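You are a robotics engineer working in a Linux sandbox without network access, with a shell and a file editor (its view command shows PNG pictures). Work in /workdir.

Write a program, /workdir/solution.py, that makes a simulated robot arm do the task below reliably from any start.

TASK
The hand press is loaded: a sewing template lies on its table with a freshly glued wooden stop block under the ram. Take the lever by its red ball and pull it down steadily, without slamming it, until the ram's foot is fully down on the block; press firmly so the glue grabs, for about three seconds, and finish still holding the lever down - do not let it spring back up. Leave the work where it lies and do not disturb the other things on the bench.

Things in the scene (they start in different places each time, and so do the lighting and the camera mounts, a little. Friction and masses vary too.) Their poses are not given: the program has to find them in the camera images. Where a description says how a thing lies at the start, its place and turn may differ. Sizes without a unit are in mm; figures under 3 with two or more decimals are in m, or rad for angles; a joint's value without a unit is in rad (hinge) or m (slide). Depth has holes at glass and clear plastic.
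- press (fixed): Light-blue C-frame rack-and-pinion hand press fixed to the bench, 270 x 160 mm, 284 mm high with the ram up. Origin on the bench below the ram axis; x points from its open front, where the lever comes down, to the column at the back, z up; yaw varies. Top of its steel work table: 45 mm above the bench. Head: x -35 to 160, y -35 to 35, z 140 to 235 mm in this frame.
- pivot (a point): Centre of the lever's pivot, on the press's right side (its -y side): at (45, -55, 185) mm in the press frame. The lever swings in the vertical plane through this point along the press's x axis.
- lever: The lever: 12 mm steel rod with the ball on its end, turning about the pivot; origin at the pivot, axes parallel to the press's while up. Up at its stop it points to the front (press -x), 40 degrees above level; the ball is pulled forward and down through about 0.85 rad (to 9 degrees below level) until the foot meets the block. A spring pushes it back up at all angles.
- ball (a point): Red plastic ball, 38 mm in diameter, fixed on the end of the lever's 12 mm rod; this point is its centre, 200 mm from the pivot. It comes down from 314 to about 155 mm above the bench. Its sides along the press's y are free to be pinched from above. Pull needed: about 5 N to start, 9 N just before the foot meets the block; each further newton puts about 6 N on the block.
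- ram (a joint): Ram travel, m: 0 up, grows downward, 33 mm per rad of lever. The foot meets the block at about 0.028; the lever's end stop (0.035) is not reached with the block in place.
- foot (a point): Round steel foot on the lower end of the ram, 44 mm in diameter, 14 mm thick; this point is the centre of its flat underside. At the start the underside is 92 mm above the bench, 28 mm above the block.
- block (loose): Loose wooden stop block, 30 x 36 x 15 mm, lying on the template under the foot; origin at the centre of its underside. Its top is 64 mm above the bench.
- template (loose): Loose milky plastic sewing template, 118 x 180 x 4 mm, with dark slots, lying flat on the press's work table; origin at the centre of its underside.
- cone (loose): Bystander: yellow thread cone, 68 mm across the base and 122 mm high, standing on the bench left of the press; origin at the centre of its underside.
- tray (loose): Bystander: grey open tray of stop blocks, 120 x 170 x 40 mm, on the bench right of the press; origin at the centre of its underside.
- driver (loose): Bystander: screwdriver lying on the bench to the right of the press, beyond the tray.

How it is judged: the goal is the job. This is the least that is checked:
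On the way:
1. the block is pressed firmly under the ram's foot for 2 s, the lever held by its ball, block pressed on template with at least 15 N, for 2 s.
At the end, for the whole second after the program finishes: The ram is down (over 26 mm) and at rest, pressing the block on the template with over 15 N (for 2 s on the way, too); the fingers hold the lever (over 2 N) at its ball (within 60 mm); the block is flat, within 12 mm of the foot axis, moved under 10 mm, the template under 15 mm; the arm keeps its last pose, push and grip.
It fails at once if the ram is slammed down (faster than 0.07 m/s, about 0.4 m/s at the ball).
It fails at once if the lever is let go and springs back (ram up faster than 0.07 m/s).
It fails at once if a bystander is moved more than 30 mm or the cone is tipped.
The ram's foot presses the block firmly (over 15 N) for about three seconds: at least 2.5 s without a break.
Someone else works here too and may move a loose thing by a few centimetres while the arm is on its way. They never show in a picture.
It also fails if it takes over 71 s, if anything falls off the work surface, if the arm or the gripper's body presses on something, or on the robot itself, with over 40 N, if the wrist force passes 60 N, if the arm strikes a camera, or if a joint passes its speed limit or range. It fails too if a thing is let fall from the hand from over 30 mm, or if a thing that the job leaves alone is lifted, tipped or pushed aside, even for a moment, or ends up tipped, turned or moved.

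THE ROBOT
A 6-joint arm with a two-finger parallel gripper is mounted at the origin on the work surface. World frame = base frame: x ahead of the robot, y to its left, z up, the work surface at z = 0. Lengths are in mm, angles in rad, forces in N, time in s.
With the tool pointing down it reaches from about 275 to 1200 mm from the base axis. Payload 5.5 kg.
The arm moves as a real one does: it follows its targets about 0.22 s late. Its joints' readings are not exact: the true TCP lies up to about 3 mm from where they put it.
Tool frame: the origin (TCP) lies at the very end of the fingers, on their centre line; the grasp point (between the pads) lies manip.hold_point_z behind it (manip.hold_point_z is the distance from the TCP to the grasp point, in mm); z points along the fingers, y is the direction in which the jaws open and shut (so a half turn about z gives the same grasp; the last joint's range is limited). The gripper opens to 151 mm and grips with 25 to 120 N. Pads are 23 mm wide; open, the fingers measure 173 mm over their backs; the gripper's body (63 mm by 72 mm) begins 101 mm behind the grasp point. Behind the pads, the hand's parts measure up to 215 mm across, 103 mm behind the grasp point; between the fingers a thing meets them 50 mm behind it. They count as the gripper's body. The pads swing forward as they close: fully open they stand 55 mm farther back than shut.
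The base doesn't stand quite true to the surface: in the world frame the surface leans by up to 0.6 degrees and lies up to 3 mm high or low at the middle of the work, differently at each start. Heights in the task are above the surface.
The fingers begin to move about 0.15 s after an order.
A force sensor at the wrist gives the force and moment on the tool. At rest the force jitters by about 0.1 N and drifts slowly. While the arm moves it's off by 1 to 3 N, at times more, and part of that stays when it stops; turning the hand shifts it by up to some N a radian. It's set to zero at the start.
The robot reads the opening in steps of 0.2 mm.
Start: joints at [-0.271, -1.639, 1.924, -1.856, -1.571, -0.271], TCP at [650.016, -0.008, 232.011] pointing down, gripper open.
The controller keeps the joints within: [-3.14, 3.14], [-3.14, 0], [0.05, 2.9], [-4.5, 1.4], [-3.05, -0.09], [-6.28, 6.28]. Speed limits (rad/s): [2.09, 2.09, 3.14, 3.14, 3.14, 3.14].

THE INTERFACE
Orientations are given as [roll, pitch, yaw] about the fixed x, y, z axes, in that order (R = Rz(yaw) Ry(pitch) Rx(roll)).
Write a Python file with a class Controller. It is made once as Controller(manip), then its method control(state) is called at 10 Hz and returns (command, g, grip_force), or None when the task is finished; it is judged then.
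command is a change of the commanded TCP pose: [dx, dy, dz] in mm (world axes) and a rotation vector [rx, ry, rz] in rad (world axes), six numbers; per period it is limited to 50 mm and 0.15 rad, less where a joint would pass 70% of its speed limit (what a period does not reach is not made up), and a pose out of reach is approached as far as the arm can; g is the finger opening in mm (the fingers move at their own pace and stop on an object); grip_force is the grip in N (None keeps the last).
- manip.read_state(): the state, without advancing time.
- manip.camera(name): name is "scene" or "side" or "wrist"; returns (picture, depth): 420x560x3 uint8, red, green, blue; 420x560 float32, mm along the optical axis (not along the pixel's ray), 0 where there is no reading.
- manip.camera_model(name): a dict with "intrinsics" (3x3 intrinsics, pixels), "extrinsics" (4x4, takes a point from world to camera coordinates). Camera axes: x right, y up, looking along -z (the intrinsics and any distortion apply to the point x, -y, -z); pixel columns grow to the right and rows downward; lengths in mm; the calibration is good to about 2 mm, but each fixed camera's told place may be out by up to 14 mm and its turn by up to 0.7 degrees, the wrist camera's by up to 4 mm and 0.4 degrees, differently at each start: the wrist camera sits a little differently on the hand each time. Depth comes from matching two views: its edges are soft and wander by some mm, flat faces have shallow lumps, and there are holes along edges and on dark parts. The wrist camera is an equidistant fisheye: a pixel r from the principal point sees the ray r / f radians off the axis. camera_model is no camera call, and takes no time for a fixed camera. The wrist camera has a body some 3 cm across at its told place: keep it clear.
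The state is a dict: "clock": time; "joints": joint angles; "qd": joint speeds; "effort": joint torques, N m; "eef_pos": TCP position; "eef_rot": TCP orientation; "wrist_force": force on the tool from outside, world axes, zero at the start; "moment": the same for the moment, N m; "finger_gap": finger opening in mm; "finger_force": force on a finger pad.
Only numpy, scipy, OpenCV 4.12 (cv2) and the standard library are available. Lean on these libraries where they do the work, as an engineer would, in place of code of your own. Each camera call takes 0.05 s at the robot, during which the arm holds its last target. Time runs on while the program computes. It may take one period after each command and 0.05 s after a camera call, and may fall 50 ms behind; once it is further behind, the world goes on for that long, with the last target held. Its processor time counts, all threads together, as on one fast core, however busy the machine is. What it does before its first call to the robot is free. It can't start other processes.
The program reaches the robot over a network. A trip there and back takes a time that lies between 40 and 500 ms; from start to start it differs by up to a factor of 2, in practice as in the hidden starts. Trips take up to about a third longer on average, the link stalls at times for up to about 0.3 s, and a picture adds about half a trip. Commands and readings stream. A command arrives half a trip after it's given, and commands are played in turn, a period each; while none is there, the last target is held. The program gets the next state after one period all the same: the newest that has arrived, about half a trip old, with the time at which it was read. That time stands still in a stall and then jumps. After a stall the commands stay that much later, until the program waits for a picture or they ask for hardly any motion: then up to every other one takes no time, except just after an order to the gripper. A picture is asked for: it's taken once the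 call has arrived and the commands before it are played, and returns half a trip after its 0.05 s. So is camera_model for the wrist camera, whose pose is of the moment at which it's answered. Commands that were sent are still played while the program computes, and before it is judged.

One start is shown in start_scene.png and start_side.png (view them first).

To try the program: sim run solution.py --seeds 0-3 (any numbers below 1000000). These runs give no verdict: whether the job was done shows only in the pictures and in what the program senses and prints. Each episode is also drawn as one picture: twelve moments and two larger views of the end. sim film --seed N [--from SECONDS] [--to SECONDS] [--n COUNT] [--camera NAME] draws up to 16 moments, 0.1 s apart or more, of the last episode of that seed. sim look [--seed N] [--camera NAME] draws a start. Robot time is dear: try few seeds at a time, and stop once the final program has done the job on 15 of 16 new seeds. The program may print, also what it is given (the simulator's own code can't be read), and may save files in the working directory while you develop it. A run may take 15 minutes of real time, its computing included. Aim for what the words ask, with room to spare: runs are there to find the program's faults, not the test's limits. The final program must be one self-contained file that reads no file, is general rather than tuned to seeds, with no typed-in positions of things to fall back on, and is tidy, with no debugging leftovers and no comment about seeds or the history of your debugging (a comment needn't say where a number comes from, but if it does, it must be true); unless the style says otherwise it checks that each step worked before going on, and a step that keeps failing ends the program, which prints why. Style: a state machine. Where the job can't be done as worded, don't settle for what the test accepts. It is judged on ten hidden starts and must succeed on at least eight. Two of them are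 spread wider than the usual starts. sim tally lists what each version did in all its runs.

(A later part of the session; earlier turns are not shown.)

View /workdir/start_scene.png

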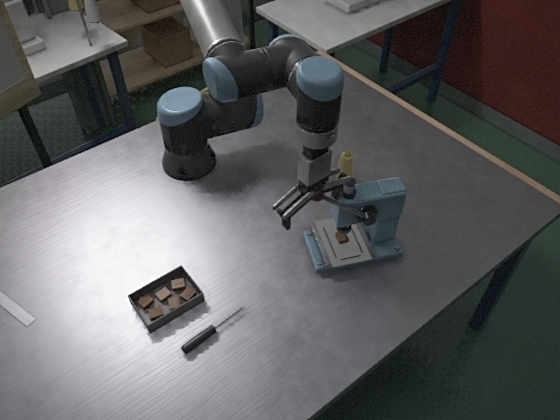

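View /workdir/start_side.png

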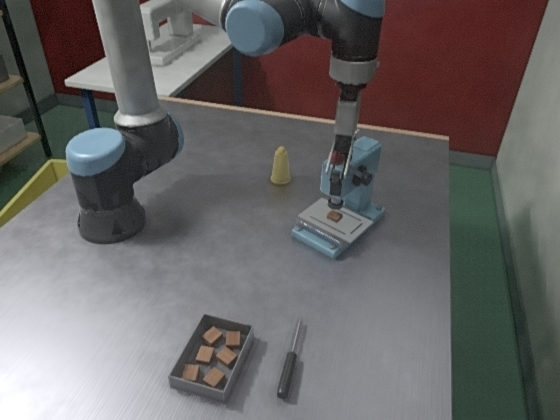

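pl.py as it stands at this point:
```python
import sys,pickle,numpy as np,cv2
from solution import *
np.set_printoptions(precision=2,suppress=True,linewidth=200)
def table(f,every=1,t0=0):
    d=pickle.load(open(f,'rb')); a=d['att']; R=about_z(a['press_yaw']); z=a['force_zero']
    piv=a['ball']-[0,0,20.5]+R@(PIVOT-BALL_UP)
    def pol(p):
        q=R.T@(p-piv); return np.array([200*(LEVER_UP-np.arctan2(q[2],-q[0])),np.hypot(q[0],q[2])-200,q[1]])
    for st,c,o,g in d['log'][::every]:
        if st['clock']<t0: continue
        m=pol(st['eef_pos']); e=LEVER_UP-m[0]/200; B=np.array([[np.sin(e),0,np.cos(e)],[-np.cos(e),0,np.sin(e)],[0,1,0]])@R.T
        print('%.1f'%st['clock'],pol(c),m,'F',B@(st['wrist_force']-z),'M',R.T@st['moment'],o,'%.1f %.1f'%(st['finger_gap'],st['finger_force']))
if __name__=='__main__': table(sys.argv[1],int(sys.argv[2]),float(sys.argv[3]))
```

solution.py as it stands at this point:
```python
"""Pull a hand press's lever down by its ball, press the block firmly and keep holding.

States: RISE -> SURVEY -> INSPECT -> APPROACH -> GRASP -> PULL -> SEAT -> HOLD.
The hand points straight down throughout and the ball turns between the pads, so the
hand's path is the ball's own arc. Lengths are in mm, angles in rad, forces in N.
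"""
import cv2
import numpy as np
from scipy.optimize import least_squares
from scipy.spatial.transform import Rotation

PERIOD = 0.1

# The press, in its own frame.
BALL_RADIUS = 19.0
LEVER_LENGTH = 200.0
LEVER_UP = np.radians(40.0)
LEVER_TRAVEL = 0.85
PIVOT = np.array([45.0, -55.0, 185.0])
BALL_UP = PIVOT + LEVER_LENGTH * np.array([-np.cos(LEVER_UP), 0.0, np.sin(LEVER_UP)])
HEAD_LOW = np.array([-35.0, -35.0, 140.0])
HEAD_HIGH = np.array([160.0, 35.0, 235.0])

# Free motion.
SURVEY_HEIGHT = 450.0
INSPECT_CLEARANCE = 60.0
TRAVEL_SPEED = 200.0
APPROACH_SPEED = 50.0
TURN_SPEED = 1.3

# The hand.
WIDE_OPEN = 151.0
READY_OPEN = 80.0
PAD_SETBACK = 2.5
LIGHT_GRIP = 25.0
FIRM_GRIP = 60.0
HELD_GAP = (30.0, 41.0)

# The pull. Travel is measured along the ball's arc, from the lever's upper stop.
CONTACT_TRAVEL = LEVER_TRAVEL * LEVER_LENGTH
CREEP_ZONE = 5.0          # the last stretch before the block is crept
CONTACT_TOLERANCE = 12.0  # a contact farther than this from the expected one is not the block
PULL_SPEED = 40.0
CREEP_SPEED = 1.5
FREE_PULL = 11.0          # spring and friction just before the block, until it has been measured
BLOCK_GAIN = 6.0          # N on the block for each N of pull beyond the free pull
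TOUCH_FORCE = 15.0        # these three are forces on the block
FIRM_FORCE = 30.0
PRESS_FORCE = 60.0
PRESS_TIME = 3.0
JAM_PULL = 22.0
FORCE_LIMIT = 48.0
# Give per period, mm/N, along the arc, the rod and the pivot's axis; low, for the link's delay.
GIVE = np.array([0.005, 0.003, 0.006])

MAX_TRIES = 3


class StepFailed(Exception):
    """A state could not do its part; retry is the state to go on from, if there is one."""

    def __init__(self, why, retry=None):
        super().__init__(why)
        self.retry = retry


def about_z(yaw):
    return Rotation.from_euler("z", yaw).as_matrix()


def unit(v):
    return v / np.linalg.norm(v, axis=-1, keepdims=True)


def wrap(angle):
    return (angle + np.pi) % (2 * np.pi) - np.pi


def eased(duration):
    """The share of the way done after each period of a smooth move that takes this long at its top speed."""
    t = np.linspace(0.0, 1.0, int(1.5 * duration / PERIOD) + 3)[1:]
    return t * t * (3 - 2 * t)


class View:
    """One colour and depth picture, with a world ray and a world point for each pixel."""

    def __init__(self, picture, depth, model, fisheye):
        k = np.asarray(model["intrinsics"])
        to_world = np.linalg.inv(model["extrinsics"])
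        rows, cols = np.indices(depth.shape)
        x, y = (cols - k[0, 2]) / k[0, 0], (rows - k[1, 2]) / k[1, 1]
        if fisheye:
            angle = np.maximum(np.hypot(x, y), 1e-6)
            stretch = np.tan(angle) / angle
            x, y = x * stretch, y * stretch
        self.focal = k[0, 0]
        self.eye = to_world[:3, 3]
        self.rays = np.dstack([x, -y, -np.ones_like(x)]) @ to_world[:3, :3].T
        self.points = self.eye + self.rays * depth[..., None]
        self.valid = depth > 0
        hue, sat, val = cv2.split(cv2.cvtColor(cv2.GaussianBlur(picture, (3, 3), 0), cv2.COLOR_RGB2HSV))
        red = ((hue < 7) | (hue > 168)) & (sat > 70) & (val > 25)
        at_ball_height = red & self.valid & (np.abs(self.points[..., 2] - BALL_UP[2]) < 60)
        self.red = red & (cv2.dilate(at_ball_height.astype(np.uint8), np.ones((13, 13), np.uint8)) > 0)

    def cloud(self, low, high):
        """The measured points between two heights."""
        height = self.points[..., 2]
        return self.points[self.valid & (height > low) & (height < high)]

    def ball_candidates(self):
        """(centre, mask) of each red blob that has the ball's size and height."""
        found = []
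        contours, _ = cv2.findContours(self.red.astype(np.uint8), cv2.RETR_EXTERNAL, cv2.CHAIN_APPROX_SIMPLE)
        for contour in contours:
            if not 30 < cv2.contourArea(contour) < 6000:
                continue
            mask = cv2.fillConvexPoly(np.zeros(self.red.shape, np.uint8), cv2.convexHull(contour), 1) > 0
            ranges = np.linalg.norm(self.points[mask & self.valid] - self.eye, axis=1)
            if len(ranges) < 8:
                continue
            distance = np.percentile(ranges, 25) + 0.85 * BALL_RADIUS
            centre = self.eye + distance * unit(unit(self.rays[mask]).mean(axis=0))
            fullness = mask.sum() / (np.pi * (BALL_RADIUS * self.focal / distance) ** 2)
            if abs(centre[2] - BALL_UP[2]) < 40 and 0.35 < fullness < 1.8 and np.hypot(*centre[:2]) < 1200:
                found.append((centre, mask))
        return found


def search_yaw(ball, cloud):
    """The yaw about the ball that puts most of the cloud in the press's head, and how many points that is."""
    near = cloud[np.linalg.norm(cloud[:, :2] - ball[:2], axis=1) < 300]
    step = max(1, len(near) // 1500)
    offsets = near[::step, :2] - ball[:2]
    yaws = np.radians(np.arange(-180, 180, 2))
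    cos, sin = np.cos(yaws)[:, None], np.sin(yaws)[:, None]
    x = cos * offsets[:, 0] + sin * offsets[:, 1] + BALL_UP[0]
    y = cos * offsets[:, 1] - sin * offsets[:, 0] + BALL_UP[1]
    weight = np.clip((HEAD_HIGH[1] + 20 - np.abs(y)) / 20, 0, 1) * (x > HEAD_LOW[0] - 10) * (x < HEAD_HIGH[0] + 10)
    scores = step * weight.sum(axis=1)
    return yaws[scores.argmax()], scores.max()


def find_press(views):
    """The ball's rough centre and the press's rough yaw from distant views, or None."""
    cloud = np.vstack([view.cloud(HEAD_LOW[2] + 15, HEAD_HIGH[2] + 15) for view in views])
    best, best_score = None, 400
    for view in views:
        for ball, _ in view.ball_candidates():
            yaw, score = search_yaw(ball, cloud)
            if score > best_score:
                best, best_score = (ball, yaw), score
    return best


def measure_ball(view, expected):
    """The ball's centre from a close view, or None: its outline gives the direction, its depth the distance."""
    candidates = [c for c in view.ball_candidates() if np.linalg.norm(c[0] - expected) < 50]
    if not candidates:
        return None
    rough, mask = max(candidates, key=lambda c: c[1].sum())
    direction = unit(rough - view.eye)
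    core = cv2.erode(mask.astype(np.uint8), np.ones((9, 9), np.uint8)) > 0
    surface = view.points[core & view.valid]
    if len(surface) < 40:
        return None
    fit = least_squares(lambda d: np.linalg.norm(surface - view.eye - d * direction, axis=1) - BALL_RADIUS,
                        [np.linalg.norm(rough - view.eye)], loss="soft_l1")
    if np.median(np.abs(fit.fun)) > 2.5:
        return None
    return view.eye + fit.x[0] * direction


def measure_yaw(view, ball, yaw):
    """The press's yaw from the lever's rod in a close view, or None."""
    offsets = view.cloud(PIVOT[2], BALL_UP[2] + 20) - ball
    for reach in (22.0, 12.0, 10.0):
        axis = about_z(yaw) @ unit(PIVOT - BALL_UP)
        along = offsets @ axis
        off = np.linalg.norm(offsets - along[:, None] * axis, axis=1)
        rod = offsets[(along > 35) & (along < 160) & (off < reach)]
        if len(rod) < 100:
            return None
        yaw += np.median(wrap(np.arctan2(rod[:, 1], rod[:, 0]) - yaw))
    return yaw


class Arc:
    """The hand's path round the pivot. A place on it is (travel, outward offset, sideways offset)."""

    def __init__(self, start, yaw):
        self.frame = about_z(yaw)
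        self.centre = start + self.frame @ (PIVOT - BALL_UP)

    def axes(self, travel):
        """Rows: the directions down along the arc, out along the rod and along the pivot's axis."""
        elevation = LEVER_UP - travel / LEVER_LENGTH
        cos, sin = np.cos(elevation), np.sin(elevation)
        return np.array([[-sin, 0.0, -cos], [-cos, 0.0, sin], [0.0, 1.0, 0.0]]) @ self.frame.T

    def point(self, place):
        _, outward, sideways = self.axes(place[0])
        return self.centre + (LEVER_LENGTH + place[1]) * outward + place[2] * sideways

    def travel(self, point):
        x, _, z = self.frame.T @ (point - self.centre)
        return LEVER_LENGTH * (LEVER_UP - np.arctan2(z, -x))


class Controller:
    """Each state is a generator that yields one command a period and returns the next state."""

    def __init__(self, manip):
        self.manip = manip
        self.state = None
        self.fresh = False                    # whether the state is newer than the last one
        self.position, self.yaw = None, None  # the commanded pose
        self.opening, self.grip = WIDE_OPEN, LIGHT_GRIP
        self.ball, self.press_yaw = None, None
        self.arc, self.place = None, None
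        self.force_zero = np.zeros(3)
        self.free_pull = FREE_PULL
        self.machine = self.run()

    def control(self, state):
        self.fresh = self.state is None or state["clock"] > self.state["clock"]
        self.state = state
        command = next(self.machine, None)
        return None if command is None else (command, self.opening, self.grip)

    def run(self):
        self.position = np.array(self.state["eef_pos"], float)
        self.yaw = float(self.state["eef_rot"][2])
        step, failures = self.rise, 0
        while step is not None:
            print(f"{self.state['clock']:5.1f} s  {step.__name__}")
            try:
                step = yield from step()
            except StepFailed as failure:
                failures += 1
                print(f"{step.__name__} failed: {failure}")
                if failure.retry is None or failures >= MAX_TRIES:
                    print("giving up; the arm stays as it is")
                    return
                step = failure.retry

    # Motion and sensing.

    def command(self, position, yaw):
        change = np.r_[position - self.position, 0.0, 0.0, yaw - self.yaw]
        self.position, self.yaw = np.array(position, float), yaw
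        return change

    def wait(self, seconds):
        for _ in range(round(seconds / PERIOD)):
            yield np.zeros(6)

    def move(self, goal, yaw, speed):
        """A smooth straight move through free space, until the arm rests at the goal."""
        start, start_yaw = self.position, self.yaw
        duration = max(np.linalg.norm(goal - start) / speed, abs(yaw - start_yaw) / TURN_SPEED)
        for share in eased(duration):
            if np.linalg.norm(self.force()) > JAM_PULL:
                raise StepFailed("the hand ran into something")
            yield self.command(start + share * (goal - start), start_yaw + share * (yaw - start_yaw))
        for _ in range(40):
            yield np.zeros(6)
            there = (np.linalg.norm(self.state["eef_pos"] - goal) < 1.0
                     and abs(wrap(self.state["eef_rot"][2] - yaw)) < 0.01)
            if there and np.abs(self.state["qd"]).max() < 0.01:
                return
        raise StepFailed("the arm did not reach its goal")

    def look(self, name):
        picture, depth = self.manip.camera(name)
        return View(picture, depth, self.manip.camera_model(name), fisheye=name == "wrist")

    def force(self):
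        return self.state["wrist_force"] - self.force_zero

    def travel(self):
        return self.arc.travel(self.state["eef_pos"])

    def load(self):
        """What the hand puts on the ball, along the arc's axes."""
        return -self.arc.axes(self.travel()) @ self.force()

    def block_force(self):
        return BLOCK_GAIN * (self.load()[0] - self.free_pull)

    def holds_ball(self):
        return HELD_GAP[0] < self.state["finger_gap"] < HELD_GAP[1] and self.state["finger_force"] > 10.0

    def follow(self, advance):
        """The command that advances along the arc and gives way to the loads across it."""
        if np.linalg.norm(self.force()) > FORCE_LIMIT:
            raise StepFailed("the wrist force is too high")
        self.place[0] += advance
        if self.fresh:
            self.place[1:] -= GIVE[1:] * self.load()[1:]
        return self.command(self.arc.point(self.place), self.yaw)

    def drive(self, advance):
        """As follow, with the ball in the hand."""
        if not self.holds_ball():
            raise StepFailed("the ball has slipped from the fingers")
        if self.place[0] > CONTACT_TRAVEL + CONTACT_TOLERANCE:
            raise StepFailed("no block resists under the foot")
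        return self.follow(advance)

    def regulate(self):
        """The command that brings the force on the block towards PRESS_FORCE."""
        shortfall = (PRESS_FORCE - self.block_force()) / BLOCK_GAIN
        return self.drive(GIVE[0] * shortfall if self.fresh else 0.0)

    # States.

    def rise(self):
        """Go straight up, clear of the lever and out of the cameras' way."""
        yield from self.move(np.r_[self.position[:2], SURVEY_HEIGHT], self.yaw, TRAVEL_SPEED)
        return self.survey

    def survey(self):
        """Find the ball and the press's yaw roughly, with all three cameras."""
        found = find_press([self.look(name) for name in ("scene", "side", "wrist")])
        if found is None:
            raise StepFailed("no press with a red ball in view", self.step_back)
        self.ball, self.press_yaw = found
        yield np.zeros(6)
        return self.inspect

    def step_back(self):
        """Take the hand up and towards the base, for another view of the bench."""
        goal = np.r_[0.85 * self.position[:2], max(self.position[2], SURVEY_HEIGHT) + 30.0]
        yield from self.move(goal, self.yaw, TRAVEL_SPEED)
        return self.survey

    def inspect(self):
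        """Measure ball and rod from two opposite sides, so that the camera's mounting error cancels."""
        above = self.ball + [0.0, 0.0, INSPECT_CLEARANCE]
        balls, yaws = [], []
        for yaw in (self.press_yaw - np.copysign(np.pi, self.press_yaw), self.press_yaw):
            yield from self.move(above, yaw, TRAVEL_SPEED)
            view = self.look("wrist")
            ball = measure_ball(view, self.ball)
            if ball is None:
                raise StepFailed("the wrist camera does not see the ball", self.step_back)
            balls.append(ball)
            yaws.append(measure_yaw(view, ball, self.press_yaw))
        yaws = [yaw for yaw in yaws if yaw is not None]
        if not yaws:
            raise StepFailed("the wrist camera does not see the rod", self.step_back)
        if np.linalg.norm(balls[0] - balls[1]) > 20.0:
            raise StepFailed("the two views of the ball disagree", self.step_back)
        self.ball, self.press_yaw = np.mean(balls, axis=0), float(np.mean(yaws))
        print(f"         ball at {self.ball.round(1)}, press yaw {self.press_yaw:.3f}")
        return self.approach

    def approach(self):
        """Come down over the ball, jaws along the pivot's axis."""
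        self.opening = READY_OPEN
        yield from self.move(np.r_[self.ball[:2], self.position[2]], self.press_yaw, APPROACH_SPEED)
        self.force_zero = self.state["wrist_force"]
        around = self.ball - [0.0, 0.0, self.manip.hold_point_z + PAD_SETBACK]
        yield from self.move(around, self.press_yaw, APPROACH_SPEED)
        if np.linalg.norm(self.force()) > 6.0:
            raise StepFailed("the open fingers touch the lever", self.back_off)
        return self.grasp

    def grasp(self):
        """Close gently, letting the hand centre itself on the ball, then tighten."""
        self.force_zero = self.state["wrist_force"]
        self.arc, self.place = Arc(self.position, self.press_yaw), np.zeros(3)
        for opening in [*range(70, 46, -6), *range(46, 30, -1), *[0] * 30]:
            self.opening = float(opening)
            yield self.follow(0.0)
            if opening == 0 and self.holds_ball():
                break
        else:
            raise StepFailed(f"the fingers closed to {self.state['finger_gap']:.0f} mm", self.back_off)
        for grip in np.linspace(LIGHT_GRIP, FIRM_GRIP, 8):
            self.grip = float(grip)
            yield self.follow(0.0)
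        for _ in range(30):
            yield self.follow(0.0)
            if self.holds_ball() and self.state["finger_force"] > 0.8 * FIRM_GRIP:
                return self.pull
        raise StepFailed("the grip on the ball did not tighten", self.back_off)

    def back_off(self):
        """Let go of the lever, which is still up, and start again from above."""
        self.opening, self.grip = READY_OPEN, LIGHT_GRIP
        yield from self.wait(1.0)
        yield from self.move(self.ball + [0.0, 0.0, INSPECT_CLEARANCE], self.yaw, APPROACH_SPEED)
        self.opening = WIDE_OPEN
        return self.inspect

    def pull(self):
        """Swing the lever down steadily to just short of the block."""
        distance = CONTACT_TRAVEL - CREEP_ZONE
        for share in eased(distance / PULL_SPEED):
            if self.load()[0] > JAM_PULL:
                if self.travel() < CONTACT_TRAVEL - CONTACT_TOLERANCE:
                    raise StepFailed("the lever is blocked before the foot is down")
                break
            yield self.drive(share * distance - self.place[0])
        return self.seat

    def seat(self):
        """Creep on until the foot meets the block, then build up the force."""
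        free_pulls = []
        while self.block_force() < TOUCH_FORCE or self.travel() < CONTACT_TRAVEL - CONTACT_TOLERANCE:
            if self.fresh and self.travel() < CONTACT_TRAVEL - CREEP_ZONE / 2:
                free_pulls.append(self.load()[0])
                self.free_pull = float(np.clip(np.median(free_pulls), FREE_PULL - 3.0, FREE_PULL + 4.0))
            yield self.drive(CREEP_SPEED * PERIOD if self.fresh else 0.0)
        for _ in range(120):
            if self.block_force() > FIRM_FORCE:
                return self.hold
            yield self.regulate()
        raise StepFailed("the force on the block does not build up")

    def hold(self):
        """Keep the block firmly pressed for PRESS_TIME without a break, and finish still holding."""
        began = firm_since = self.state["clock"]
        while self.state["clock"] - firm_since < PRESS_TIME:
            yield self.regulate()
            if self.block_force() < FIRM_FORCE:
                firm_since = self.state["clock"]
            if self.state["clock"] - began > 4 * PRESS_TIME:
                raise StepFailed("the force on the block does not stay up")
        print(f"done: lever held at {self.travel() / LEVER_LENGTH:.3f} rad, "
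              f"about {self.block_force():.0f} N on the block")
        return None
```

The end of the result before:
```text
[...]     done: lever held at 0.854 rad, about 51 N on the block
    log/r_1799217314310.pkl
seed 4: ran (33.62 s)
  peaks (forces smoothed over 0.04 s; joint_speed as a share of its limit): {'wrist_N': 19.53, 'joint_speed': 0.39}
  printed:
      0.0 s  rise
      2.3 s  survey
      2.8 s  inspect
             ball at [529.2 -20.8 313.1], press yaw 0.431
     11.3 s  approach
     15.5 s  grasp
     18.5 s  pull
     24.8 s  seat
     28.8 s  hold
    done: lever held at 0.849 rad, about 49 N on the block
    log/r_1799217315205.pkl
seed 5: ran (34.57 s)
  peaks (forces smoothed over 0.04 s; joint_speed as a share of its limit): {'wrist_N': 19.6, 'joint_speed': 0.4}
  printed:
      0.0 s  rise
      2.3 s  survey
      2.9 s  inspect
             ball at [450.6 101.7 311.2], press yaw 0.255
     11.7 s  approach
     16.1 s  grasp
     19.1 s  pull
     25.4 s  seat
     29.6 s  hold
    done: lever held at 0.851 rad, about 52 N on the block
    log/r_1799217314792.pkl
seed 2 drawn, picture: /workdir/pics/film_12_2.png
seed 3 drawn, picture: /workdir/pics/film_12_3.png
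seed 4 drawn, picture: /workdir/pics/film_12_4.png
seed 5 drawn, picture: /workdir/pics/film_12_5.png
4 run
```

```bash
cd /workdir; python3 pl.py log/r_1799217314327.pkl 3 15.5 | cut -c1-150; cat > mon.py <<'E'
import pickle,glob,cv2,numpy as np,sys
rows=[]
for f in sys.argv[1:]:
    P=pickle.load(open(f,'rb'))['pics']; im=lambda i:P[i][1][0][...,::-1]
    rows.append(np.hstack([im(1),im(-3),im(-2),im(-1)]))
cv2.imwrite('m.png',np.vstack(rows))
E
python3 mon.py log/*
```

View /workdir/m.png

```text
15.5 [0. 0. 0.] [-0.73  0.63  0.01] F [-0.21 -0.07  0.06] M [-0.01 -0.01 -0.01] 80.0 80.1 0.0
15.8 [ 0. -0.  0.] [-0.06  0.05  0.  ] F [-0.06  0.02  0.07] M [-0.02 -0.01  0.  ] 58.0 80.1 0.0
16.1 [ 0. -0.  0.] [-0.01  0.01 -0.01] F [-0.01 -0.07  0.09] M [-0.01 -0.01 -0.  ] 45.0 58.4 0.0
16.4 [ 0. -0.  0.] [-0.01  0.01 -0.01] F [-0.01 -0.04  0.03] M [ 0.01 -0.   -0.01] 42.0 44.9 0.0
16.7 [ 0. -0.  0.] [-0.01 -0.   -0.01] F [ 0.05 -0.06 -0.06] M [-0.   -0.01 -0.01] 39.0 42.0 0.0
17.1 [ 0. -0.  0.] [-0.01  0.   -0.02] F [-0.02 -0.03 -0.24] M [-0.1   0.   -0.01] 36.0 39.0 0.1
17.3 [ 0.    0.   -0.06] [-0.19  0.15 -0.41] F [ 1.02  1.7  -4.02] M [-1.55  0.29  0.02] 33.0 36.9 12.9
17.6 [-0.    0.02 -0.11] [-0.29  0.24 -0.46] F [ 0.99  1.93 -2.87] M [-1.08  0.3   0.  ] 0.0 36.3 25.5
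17.9 [ 0.    0.04 -0.16] [-0.29  0.23 -0.49] F [ 1.16  2.01 -2.33] M [-0.88  0.29  0.  ] 0.0 36.3 25.5
18.2 [ 0.    0.07 -0.19] [-0.35  0.32 -0.51] F [ 2.36  3.63 -1.13] M [-0.38  0.51 -0.01] 0.0 35.5 41.1
18.5 [-0.    0.11 -0.19] [-0.43  0.4  -0.55] F [ 3.2   5.14 -0.01] M [0.06 0.7  0.  ] 0.0 34.9 56.1
18.9 [ 1.09  0.16 -0.19] [-0.45  0.43 -0.55] F [3.56 5.11 0.22] M [ 0.14  0.63 -0.01] 0.0 34.8 61.1
19.1 [ 4.2   0.2  -0.18] [-0.2   0.44 -0.58] F [5.44 4.8  0.9 ] M [ 0.44  0.09 -0.02] 0.0 34.8 61.1
19.4 [ 9.14  0.24 -0.16] [ 1.1   0.44 -0.56] F [5.69 4.14 0.98] M [ 0.41 -0.09 -0.02] 0.0 34.8 61.1
19.7 [15.68  0.28 -0.14] [ 4.31  0.44 -0.56] F [5.99 4.   1.08] M [ 0.42 -0.31 -0.02] 0.0 34.8 61.1
20.1 [23.61  0.31 -0.12] [ 9.57  0.43 -0.55] F [6.63 3.82 1.24] M [ 0.5  -0.53 -0.05] 0.0 34.8 61.1
20.3 [32.71  0.34 -0.1 ] [16.08  0.42 -0.53] F [7.25 3.58 1.29] M [ 0.65 -0.72 -0.07] 0.0 34.8 61.2
20.6 [42.78  0.37 -0.06] [24.12  0.4  -0.51] F [8.06 3.48 2.55] M [ 0.84 -0.84 -0.07] 0.0 34.8 61.3
20.9 [53.59  0.4  -0.02] [33.35  0.38 -0.49] F [7.97 3.45 2.27] M [ 0.88 -0.83 -0.04] 0.0 34.8 61.3
21.2 [64.94  0.43  0.03] [43.82  0.36 -0.45] F [8.13 2.95 3.11] M [ 0.96 -0.83 -0.05] 0.0 34.8 61.3
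21.6 [76.61  0.46  0.08] [54.73  0.32 -0.4 ] F [8.48 2.37 2.85] M [ 1.05 -0.8  -0.05] 0.0 34.8 61.4
21.8 [88.39  0.48  0.14] [65.5   0.3  -0.35] F [8.65 1.97 2.4 ] M [ 1.16 -0.79 -0.06] 0.0 34.8 61.5
22.1 [100.06   0.5    0.19] [77.86  0.27 -0.28] F [9.69 2.09 3.46] M [ 1.23 -0.77 -0.05] 0.0 34.8 61.5
22.4 [111.41   0.51   0.25] [89.63  0.24 -0.22] F [9.18 1.58 3.65] M [ 1.35 -0.75 -0.07] 0.0 34.8 61.6
22.7 [122.22   0.52   0.32] [100.95   0.21  -0.16] F [9.63 1.08 3.71] M [ 1.44 -0.73 -0.06] 0.0 34.8 61.7
23.0 [132.29   0.52   0.39] [112.24   0.19  -0.1 ] F [9.43 0.46 4.27] M [ 1.54 -0.74 -0.06] 0.0 34.8 61.7
23.3 [141.39   0.52   0.47] [122.95   0.17  -0.03] F [10.09 -0.28  4.14] M [ 1.58 -0.73 -0.05] 0.0 34.8 61.8
23.6 [149.32   0.52   0.54] [133.17   0.15   0.03] F [10.21 -0.99  4.25] M [ 1.61 -0.7  -0.05] 0.0 34.8 61.9
23.9 [155.86   0.51   0.62] [142.07   0.11   0.12] F [10.47 -0.79  4.35] M [ 1.63 -0.68 -0.05] 0.0 34.8 62.0
24.2 [160.8    0.49   0.7 ] [149.55   0.08   0.18] F [10.68 -1.77  4.53] M [ 1.72 -0.79 -0.04] 0.0 34.8 62.0
24.5 [163.91   0.48   0.78] [155.86   0.06   0.24] F [11.1  -1.81  4.24] M [ 1.63 -0.72 -0.05] 0.0 34.8 62.1
24.8 [165.     0.46   0.86] [160.52   0.05   0.28] F [10.76 -1.86  4.34] M [ 1.52 -0.64 -0.06] 0.0 34.8 62.1
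25.1 [165.45   0.45   0.93] [162.74   0.05   0.31] F [10.66 -1.71  3.92] M [ 1.43 -0.56 -0.03] 0.0 34.8 62.1
25.4 [165.9    0.43   0.99] [164.49   0.04   0.34] F [10.59 -1.36  3.11] M [ 1.17 -0.4  -0.05] 0.0 34.8 62.1
25.7 [166.35   0.42   1.04] [164.99   0.03   0.37] F [10.98 -1.16  2.67] M [ 1.03 -0.31 -0.06] 0.0 34.8 62.1
26.0 [166.8    0.41   1.08] [165.43   0.03   0.38] F [10.91 -1.03  2.34] M [ 0.9  -0.24 -0.05] 0.0 34.8 62.1
26.3 [167.25   0.4    1.12] [165.86   0.02   0.39] F [10.71 -0.84  1.87] M [ 0.76 -0.16 -0.05] 0.0 34.8 62.1
26.6 [167.7    0.4    1.15] [166.3    0.02   0.41] F [10.7  -0.79  1.46] M [ 0.68 -0.11 -0.05] 0.0 34.8 62.1
26.9 [168.15   0.39   1.17] [166.74   0.02   0.41] F [10.86 -0.46  1.42] M [ 0.62 -0.07 -0.06] 0.0 34.8 62.1
27.2 [168.6    0.39   1.2 ] [167.17   0.01   0.42] F [10.7  -0.48  1.34] M [ 0.56 -0.03 -0.04] 0.0 34.8 62.1
27.5 [169.05   0.38   1.22] [167.62   0.01   0.44] F [10.84 -0.32  1.09] M [ 0.52  0.   -0.05] 0.0 34.8 62.1
27.8 [169.5    0.38   1.24] [168.05   0.     0.45] F [11.02 -0.34  1.13] M [ 0.48  0.03 -0.06] 0.0 34.8 62.1
28.1 [169.95   0.38   1.26] [168.51   0.01   0.45] F [11.01 -0.47  1.06] M [ 0.43  0.08 -0.05] 0.0 34.8 62.1
28.4 [170.4    0.37   1.28] [168.95   0.     0.46] F [10.95 -0.42  1.02] M [ 0.39  0.09 -0.06] 0.0 34.8 62.1
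28.8 [170.85   0.37   1.29] [169.34   0.     0.45] F [10.96 -0.5   0.84] M [ 0.35  0.11 -0.06] 0.0 34.8 62.1
29.1 [171.3    0.36   1.31] [169.78   0.01   0.47] F [11.39 -0.44  0.72] M [ 0.37  0.18 -0.05] 0.0 34.8 62.1
29.3 [171.51   0.36   1.35] [170.09  -0.     0.42] F [15.25  0.25  2.88] M [ 1.14  0.65 -0.04] 0.0 34.8 62.5
29.6 [171.56   0.37   1.42] [170.32  -0.01   0.4 ] F [18.31  0.89  4.37] M [ 1.71  1.02 -0.04] 0.0 34.8 62.8
29.9 [171.59   0.38   1.5 ] [170.38  -0.01   0.4 ] F [18.95  1.12  4.3 ] M [ 1.71  1.13 -0.05] 0.0 34.8 63.0
30.2 [171.62   0.39   1.57] [170.4   -0.01   0.43] F [18.76  1.05  3.62] M [ 1.48  1.11 -0.04] 0.0 34.8 63.0
30.6 [171.65   0.4    1.63] [170.37  -0.02   0.43] F [18.51  1.03  3.16] M [ 1.28  1.09 -0.05] 0.0 34.8 62.9
30.6 [171.66   0.4    1.65] [170.37  -0.01   0.43] F [18.48  1.22  3.07] M [ 1.22  1.1  -0.05] 0.0 34.8 62.9
31.1 [171.7    0.41   1.69] [170.39  -0.01   0.47] F [18.45  1.03  2.49] M [ 1.03  1.09 -0.06] 0.0 34.8 62.9
31.4 [171.73   0.42   1.73] [170.4   -0.02   0.48] F [18.64  1.    2.28] M [ 0.98  1.11 -0.05] 0.0 34.8 63.0
31.8 [171.76   0.43   1.77] [170.42  -0.01   0.5 ] F [18.86  1.04  1.97] M [ 0.93  1.11 -0.04] 0.0 34.8 63.0
32.0 [171.79   0.44   1.81] [170.4   -0.01   0.49] F [18.85  1.03  1.96] M [ 0.85  1.11 -0.05] 0.0 34.8 63.0
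32.3 [171.82   0.45   1.84] [170.43  -0.     0.51] F [19.03  0.99  1.68] M [ 0.79  1.09 -0.04] 0.0 34.8 63.0
```

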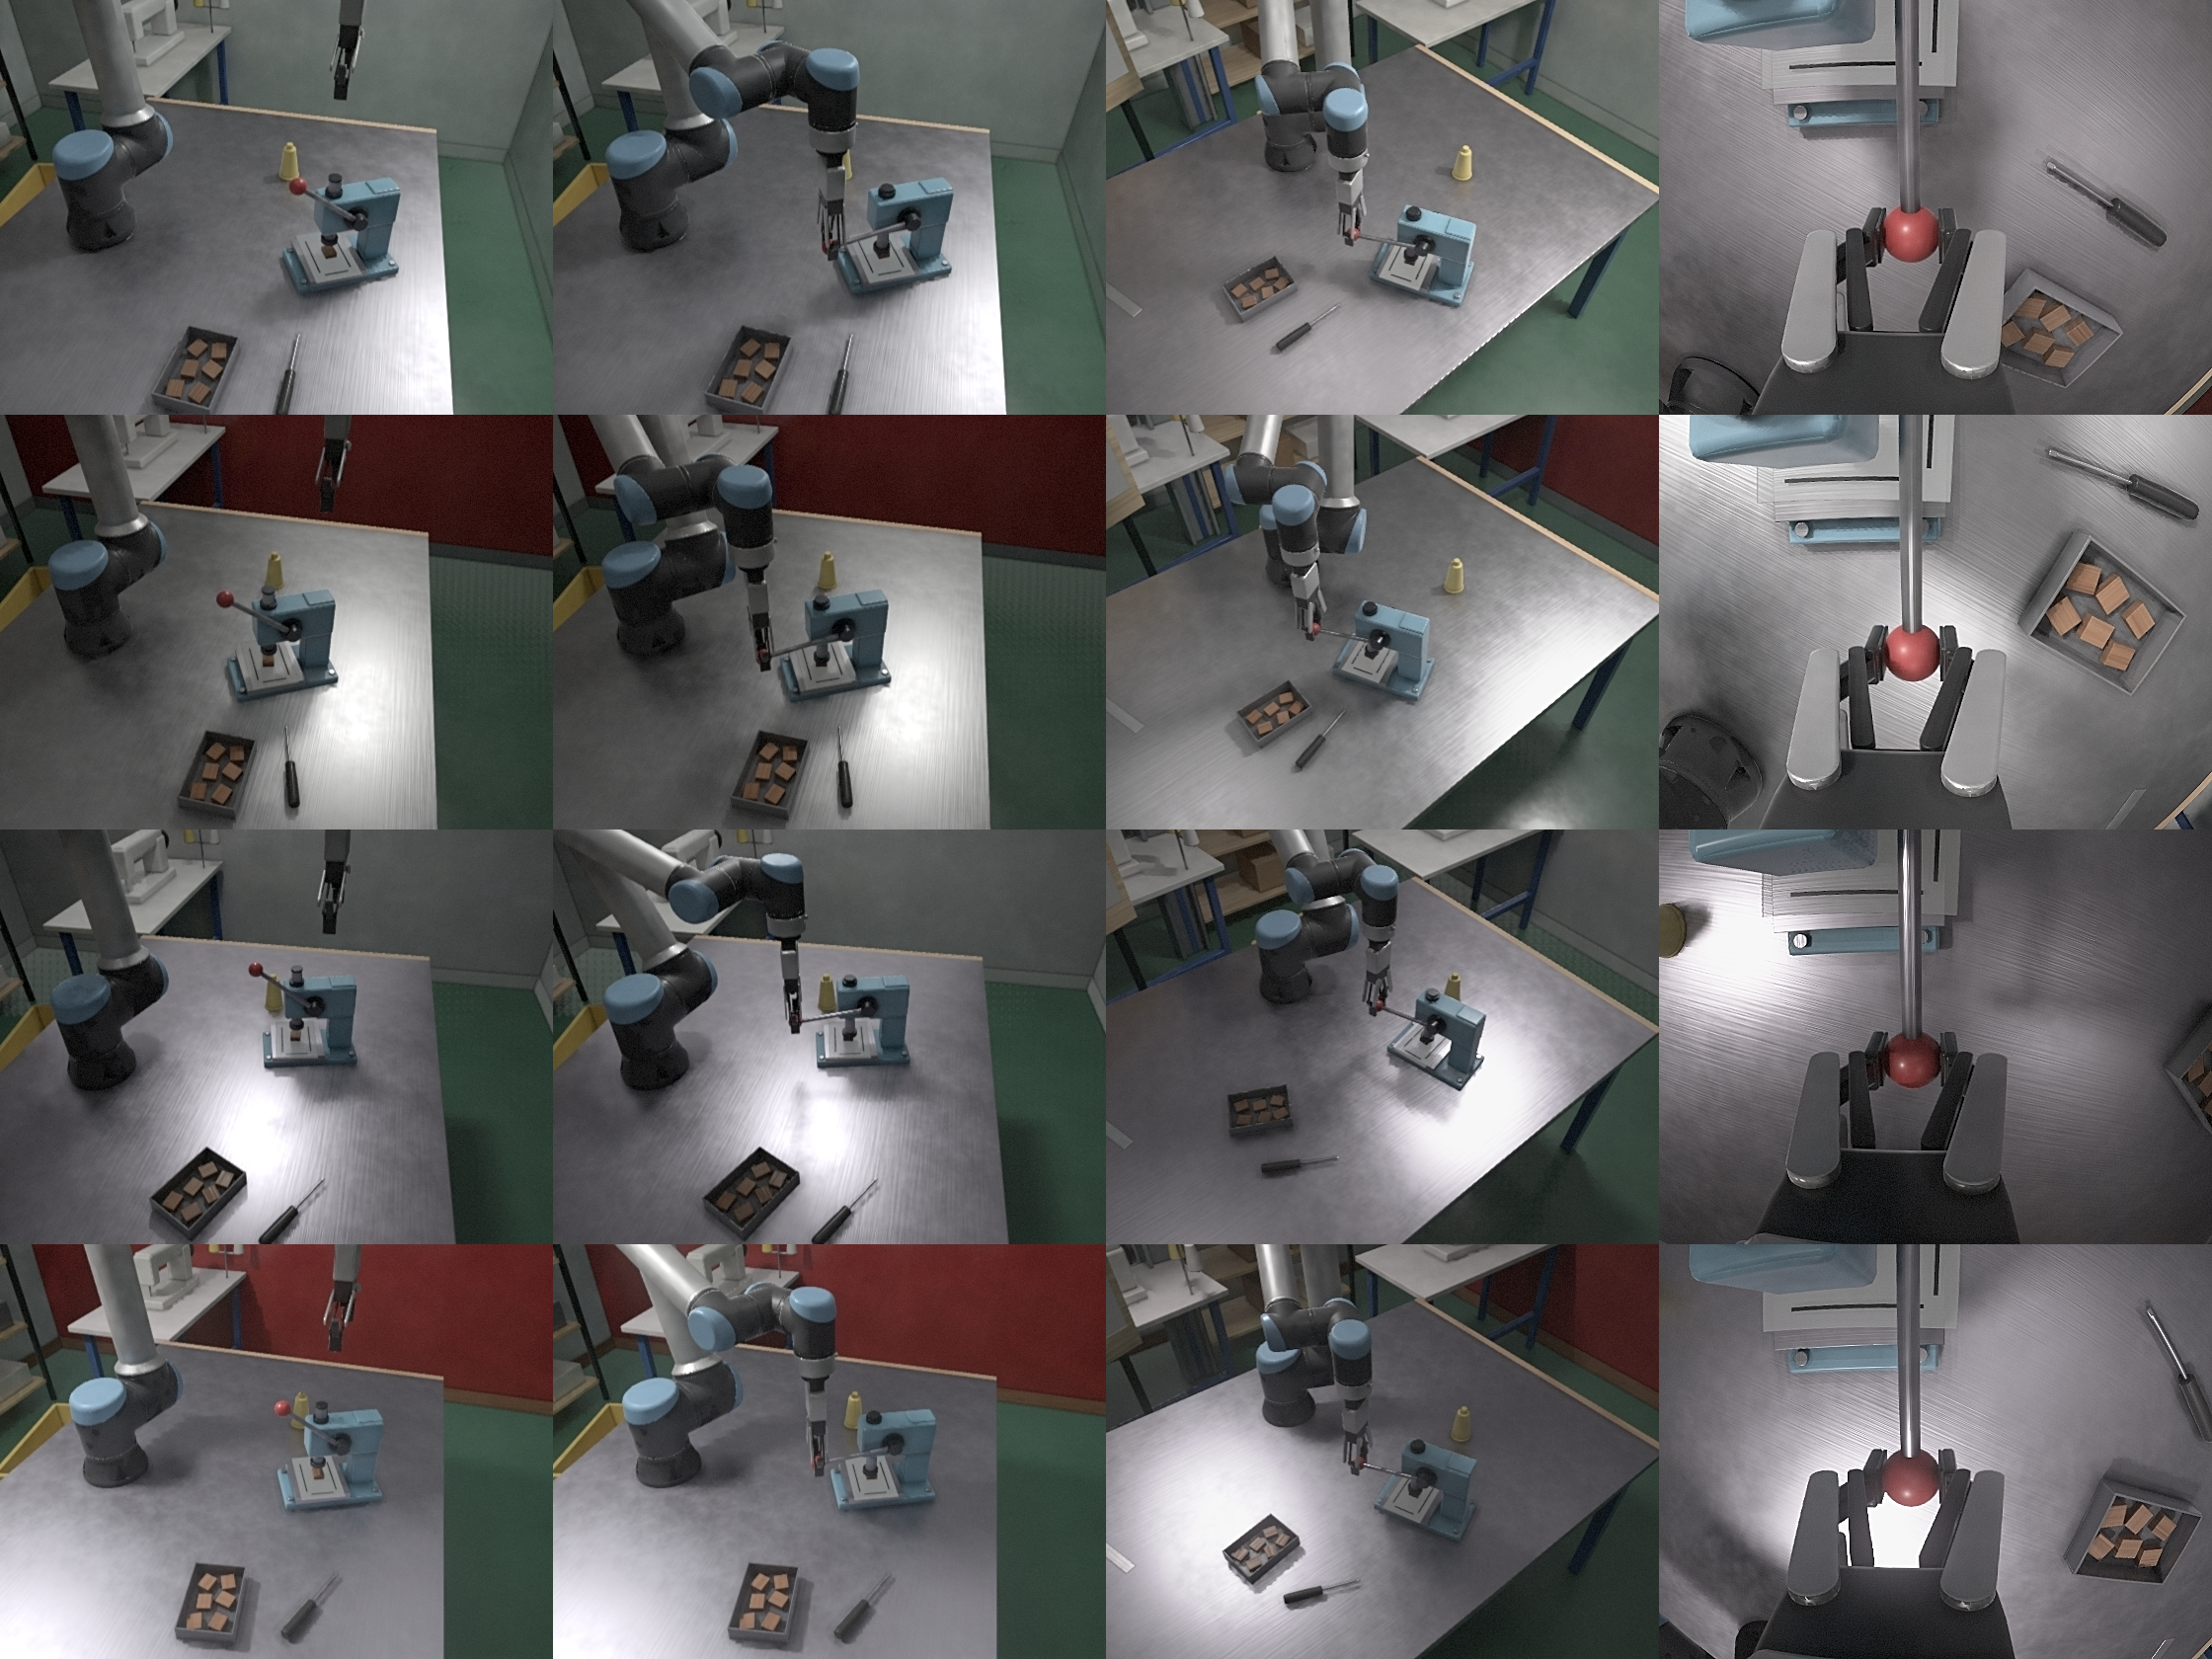

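```bash
cd /workdir; python3 - <<'E'
s=open('solution.py').read()
s=s.replace('''        self.ball, self.press_yaw = found
        yield np.zeros(6)
''','''        self.ball, self.press_yaw = found
        yield from self.wait(PERIOD)
''').replace('''States: RISE -> SURVEY -> INSPECT -> APPROACH -> GRASP -> PULL -> SEAT -> HOLD.
''','''States: rise -> survey -> inspect -> approach -> grasp -> pull -> seat -> hold, with
step_back and back_off as the ways to try again before the lever has been moved.
''').replace('''READY_OPEN = 80.0
PAD_SETBACK = 2.5
''','''READY_OPEN = 80.0
PAD_SETBACK = 2.5         # the pads stand this much farther back on the ball than when shut
''')
open('solution.py','w').write(s)
E
sed -n 1,175p solution.py; sim run solution.py --seeds 100-107 | grep -v -E " s  (rise|survey|inspect|approach|grasp|pull|seat)$|printed"
```

```text
"""Pull a hand press's lever down by its ball, press the block firmly and keep holding.

States: rise -> survey -> inspect -> approach -> grasp -> pull -> seat -> hold, with
step_back and back_off as the ways to try again before the lever has been moved.
The hand points straight down throughout and the ball turns between the pads, so the
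hand's path is the ball's own arc. Lengths are in mm, angles in rad, forces in N.
"""
import cv2
import numpy as np
from scipy.optimize import least_squares
from scipy.spatial.transform import Rotation

PERIOD = 0.1

# The press, in its own frame.
BALL_RADIUS = 19.0
LEVER_LENGTH = 200.0
LEVER_UP = np.radians(40.0)
LEVER_TRAVEL = 0.85
PIVOT = np.array([45.0, -55.0, 185.0])
BALL_UP = PIVOT + LEVER_LENGTH * np.array([-np.cos(LEVER_UP), 0.0, np.sin(LEVER_UP)])
HEAD_LOW = np.array([-35.0, -35.0, 140.0])
HEAD_HIGH = np.array([160.0, 35.0, 235.0])

# Free motion.
SURVEY_HEIGHT = 450.0
INSPECT_CLEARANCE = 60.0
TRAVEL_SPEED = 200.0
APPROACH_SPEED = 50.0
TURN_SPEED = 1.3

# The hand.
WIDE_OPEN = 151.0
READY_OPEN = 80.0
PAD_SETBACK = 2.5         # the pads stand this much farther back on the ball than when shut
LIGHT_GRIP = 25.0
FIRM_GRIP = 60.0
HELD_GAP = (30.0, 41.0)

# The pull. Travel is measured along the ball's arc, from the lever's upper stop.
CONTACT_TRAVEL = LEVER_TRAVEL * LEVER_LENGTH
CREEP_ZONE = 5.0          # the last stretch before the block is crept
CONTACT_TOLERANCE = 12.0  # a contact farther than this from the expected one is not the block
PULL_SPEED = 40.0
CREEP_SPEED = 1.5
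FREE_PULL = 11.0          # spring and friction just before the block, until it has been measured
BLOCK_GAIN = 6.0          # N on the block for each N of pull beyond the free pull
TOUCH_FORCE = 15.0        # these three are forces on the block
FIRM_FORCE = 30.0
PRESS_FORCE = 60.0
PRESS_TIME = 3.0
JAM_PULL = 22.0
FORCE_LIMIT = 48.0
# Give per period, mm/N, along the arc, the rod and the pivot's axis; low, for the link's delay.
GIVE = np.array([0.005, 0.003, 0.006])

MAX_TRIES = 3


class StepFailed(Exception):
    """A state could not do its part; retry is the state to go on from, if there is one."""

    def __init__(self, why, retry=None):
        super().__init__(why)
        self.retry = retry


def about_z(yaw):
    return Rotation.from_euler("z", yaw).as_matrix()


def unit(v):
    return v / np.linalg.norm(v, axis=-1, keepdims=True)


def wrap(angle):
    return (angle + np.pi) % (2 * np.pi) - np.pi


def eased(duration):
    """The share of the way done after each period of a smooth move that takes this long at its top speed."""
    t = np.linspace(0.0, 1.0, int(1.5 * duration / PERIOD) + 3)[1:]
    return t * t * (3 - 2 * t)


class View:
    """One colour and depth picture, with a world ray and a world point for each pixel."""

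    def __init__(self, picture, depth, model, fisheye):
        k = np.asarray(model["intrinsics"])
        to_world = np.linalg.inv(model["extrinsics"])
        rows, cols = np.indices(depth.shape)
        x, y = (cols - k[0, 2]) / k[0, 0], (rows - k[1, 2]) / k[1, 1]
        if fisheye:
            angle = np.maximum(np.hypot(x, y), 1e-6)
            stretch = np.tan(angle) / angle
            x, y = x * stretch, y * stretch
        self.focal = k[0, 0]
        self.eye = to_world[:3, 3]
        self.rays = np.dstack([x, -y, -np.ones_like(x)]) @ to_world[:3, :3].T
        self.points = self.eye + self.rays * depth[..., None]
        self.valid = depth > 0
        hue, sat, val = cv2.split(cv2.cvtColor(cv2.GaussianBlur(picture, (3, 3), 0), cv2.COLOR_RGB2HSV))
        red = ((hue < 7) | (hue > 168)) & (sat > 70) & (val > 25)
        at_ball_height = red & self.valid & (np.abs(self.points[..., 2] - BALL_UP[2]) < 60)
        self.red = red & (cv2.dilate(at_ball_height.astype(np.uint8), np.ones((13, 13), np.uint8)) > 0)

    def cloud(self, low, high):
        """The measured points between two heights."""
        height = self.points[..., 2]
        return self.points[self.valid & (height > low) & (height < high)]

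    def ball_candidates(self):
        """(centre, mask) of each red blob that has the ball's size and height."""
        found = []
        contours, _ = cv2.findContours(self.red.astype(np.uint8), cv2.RETR_EXTERNAL, cv2.CHAIN_APPROX_SIMPLE)
        for contour in contours:
            if not 30 < cv2.contourArea(contour) < 6000:
                continue
            mask = cv2.fillConvexPoly(np.zeros(self.red.shape, np.uint8), cv2.convexHull(contour), 1) > 0
            ranges = np.linalg.norm(self.points[mask & self.valid] - self.eye, axis=1)
            if len(ranges) < 8:
                continue
            distance = np.percentile(ranges, 25) + 0.85 * BALL_RADIUS
            centre = self.eye + distance * unit(unit(self.rays[mask]).mean(axis=0))
            fullness = mask.sum() / (np.pi * (BALL_RADIUS * self.focal / distance) ** 2)
            if abs(centre[2] - BALL_UP[2]) < 40 and 0.35 < fullness < 1.8 and np.hypot(*centre[:2]) < 1200:
                found.append((centre, mask))
        return found


def search_yaw(ball, cloud):
    """The yaw about the ball that puts most of the cloud in the press's head, and how many points that is."""
    near = cloud[np.linalg.norm(cloud[:, :2] - ball[:2], axis=1) < 300]
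    step = max(1, len(near) // 1500)
    offsets = near[::step, :2] - ball[:2]
    yaws = np.radians(np.arange(-180, 180, 2))
    cos, sin = np.cos(yaws)[:, None], np.sin(yaws)[:, None]
    x = cos * offsets[:, 0] + sin * offsets[:, 1] + BALL_UP[0]
    y = cos * offsets[:, 1] - sin * offsets[:, 0] + BALL_UP[1]
    weight = np.clip((HEAD_HIGH[1] + 20 - np.abs(y)) / 20, 0, 1) * (x > HEAD_LOW[0] - 10) * (x < HEAD_HIGH[0] + 10)
    scores = step * weight.sum(axis=1)
    return yaws[scores.argmax()], scores.max()


def find_press(views):
    """The ball's rough centre and the press's rough yaw from distant views, or None."""
    cloud = np.vstack([view.cloud(HEAD_LOW[2] + 15, HEAD_HIGH[2] + 15) for view in views])
    best, best_score = None, 400
    for view in views:
        for ball, _ in view.ball_candidates():
            yaw, score = search_yaw(ball, cloud)
            if score > best_score:
                best, best_score = (ball, yaw), score
    return best


def measure_ball(view, expected):
    """The ball's centre from a close view, or None: its outline gives the direction, its depth the distance."""
    candidates = [c for c in view.ball_candidates() if np.linalg.norm(c[0] - expected) < 50]
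    if not candidates:
        return None
    rough, mask = max(candidates, key=lambda c: c[1].sum())
    direction = unit(rough - view.eye)
    core = cv2.erode(mask.astype(np.uint8), np.ones((9, 9), np.uint8)) > 0
    surface = view.points[core & view.valid]
    if len(surface) < 40:
        return None
    fit = least_squares(lambda d: np.linalg.norm(surface - view.eye - d * direction, axis=1) - BALL_RADIUS,
                        [np.linalg.norm(rough - view.eye)], loss="soft_l1")
    if np.median(np.abs(fit.fun)) > 2.5:
        return None
    return view.eye + fit.x[0] * direction


seed 100: ran (33.04 s)
  peaks (forces smoothed over 0.04 s; joint_speed as a share of its limit): {'wrist_N': 20.58, 'joint_speed': 0.39}
             ball at [463.7  74.9 313. ], press yaw -0.026
     28.6 s  hold
    done: lever held at 0.849 rad, about 53 N on the block
seed 101: ran (33.22 s)
  peaks (forces smoothed over 0.04 s; joint_speed as a share of its limit): {'wrist_N': 17.1, 'joint_speed': 0.39}
             ball at [681.5 -75.3 314.2], press yaw 1.235
     28.8 s  hold
    done: lever held at 0.852 rad, about 47 N on the block
seed 102: ran (33.06 s)
  peaks (forces smoothed over 0.04 s; joint_speed as a share of its limit): {'wrist_N': 19.14, 'joint_speed': 0.39}
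             ball at [601.  -37.  306.5], press yaw 0.956
     28.6 s  hold
    done: lever held at 0.854 rad, about 49 N on the block
seed 103: ran (32.54 s)
  peaks (forces smoothed over 0.04 s; joint_speed as a share of its limit): {'wrist_N': 19.01, 'joint_speed': 0.39}
             ball at [511.  -71.  310.9], press yaw 1.149
     28.2 s  hold
    done: lever held at 0.853 rad, about 47 N on the block
seed 104: ran (33.29 s)
  peaks (forces smoothed over 0.04 s; joint_speed as a share of its limit): {'wrist_N': 19.41, 'joint_speed': 0.38}
             ball at [559.5 -44.4 314.2], press yaw 0.450
     28.9 s  hold
    done: lever held at 0.851 rad, about 49 N on the block
seed 105: ran (33.0 s)
  peaks (forces smoothed over 0.04 s; joint_speed as a share of its limit): {'wrist_N': 19.47, 'joint_speed': 0.41}
             ball at [599.6  78.9 315.3], press yaw 0.975
     28.6 s  hold
    done: lever held at 0.851 rad, about 48 N on the block
seed 106: ran (34.04 s)
  peaks (forces smoothed over 0.04 s; joint_speed as a share of its limit): {'wrist_N': 19.02, 'joint_speed': 0.39}
             ball at [ 589.2 -168.7  313.2], press yaw 1.089
     29.6 s  hold
    done: lever held at 0.854 rad, about 47 N on the block
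seed 107: ran (32.7 s)
  peaks (forces smoothed over 0.04 s; joint_speed as a share of its limit): {'wrist_N': 19.46, 'joint_speed': 0.39}
             ball at [ 521.2 -149.   311.8], press yaw 0.782
     28.3 s  hold
    done: lever held at 0.850 rad, about 48 N on the block
seed 100 drawn, picture: /workdir/pics/film_20_100.png
seed 101 drawn, picture: /workdir/pics/film_20_101.png
seed 102 drawn, picture: /workdir/pics/film_20_102.png
seed 103 drawn, picture: /workdir/pics/film_20_103.png
seed 104 drawn, picture: /workdir/pics/film_20_104.png
seed 105 drawn, picture: /workdir/pics/film_20_105.png
seed 106 drawn, picture: /workdir/pics/film_20_106.png
seed 107 drawn, picture: /workdir/pics/film_20_107.png
8 run
```

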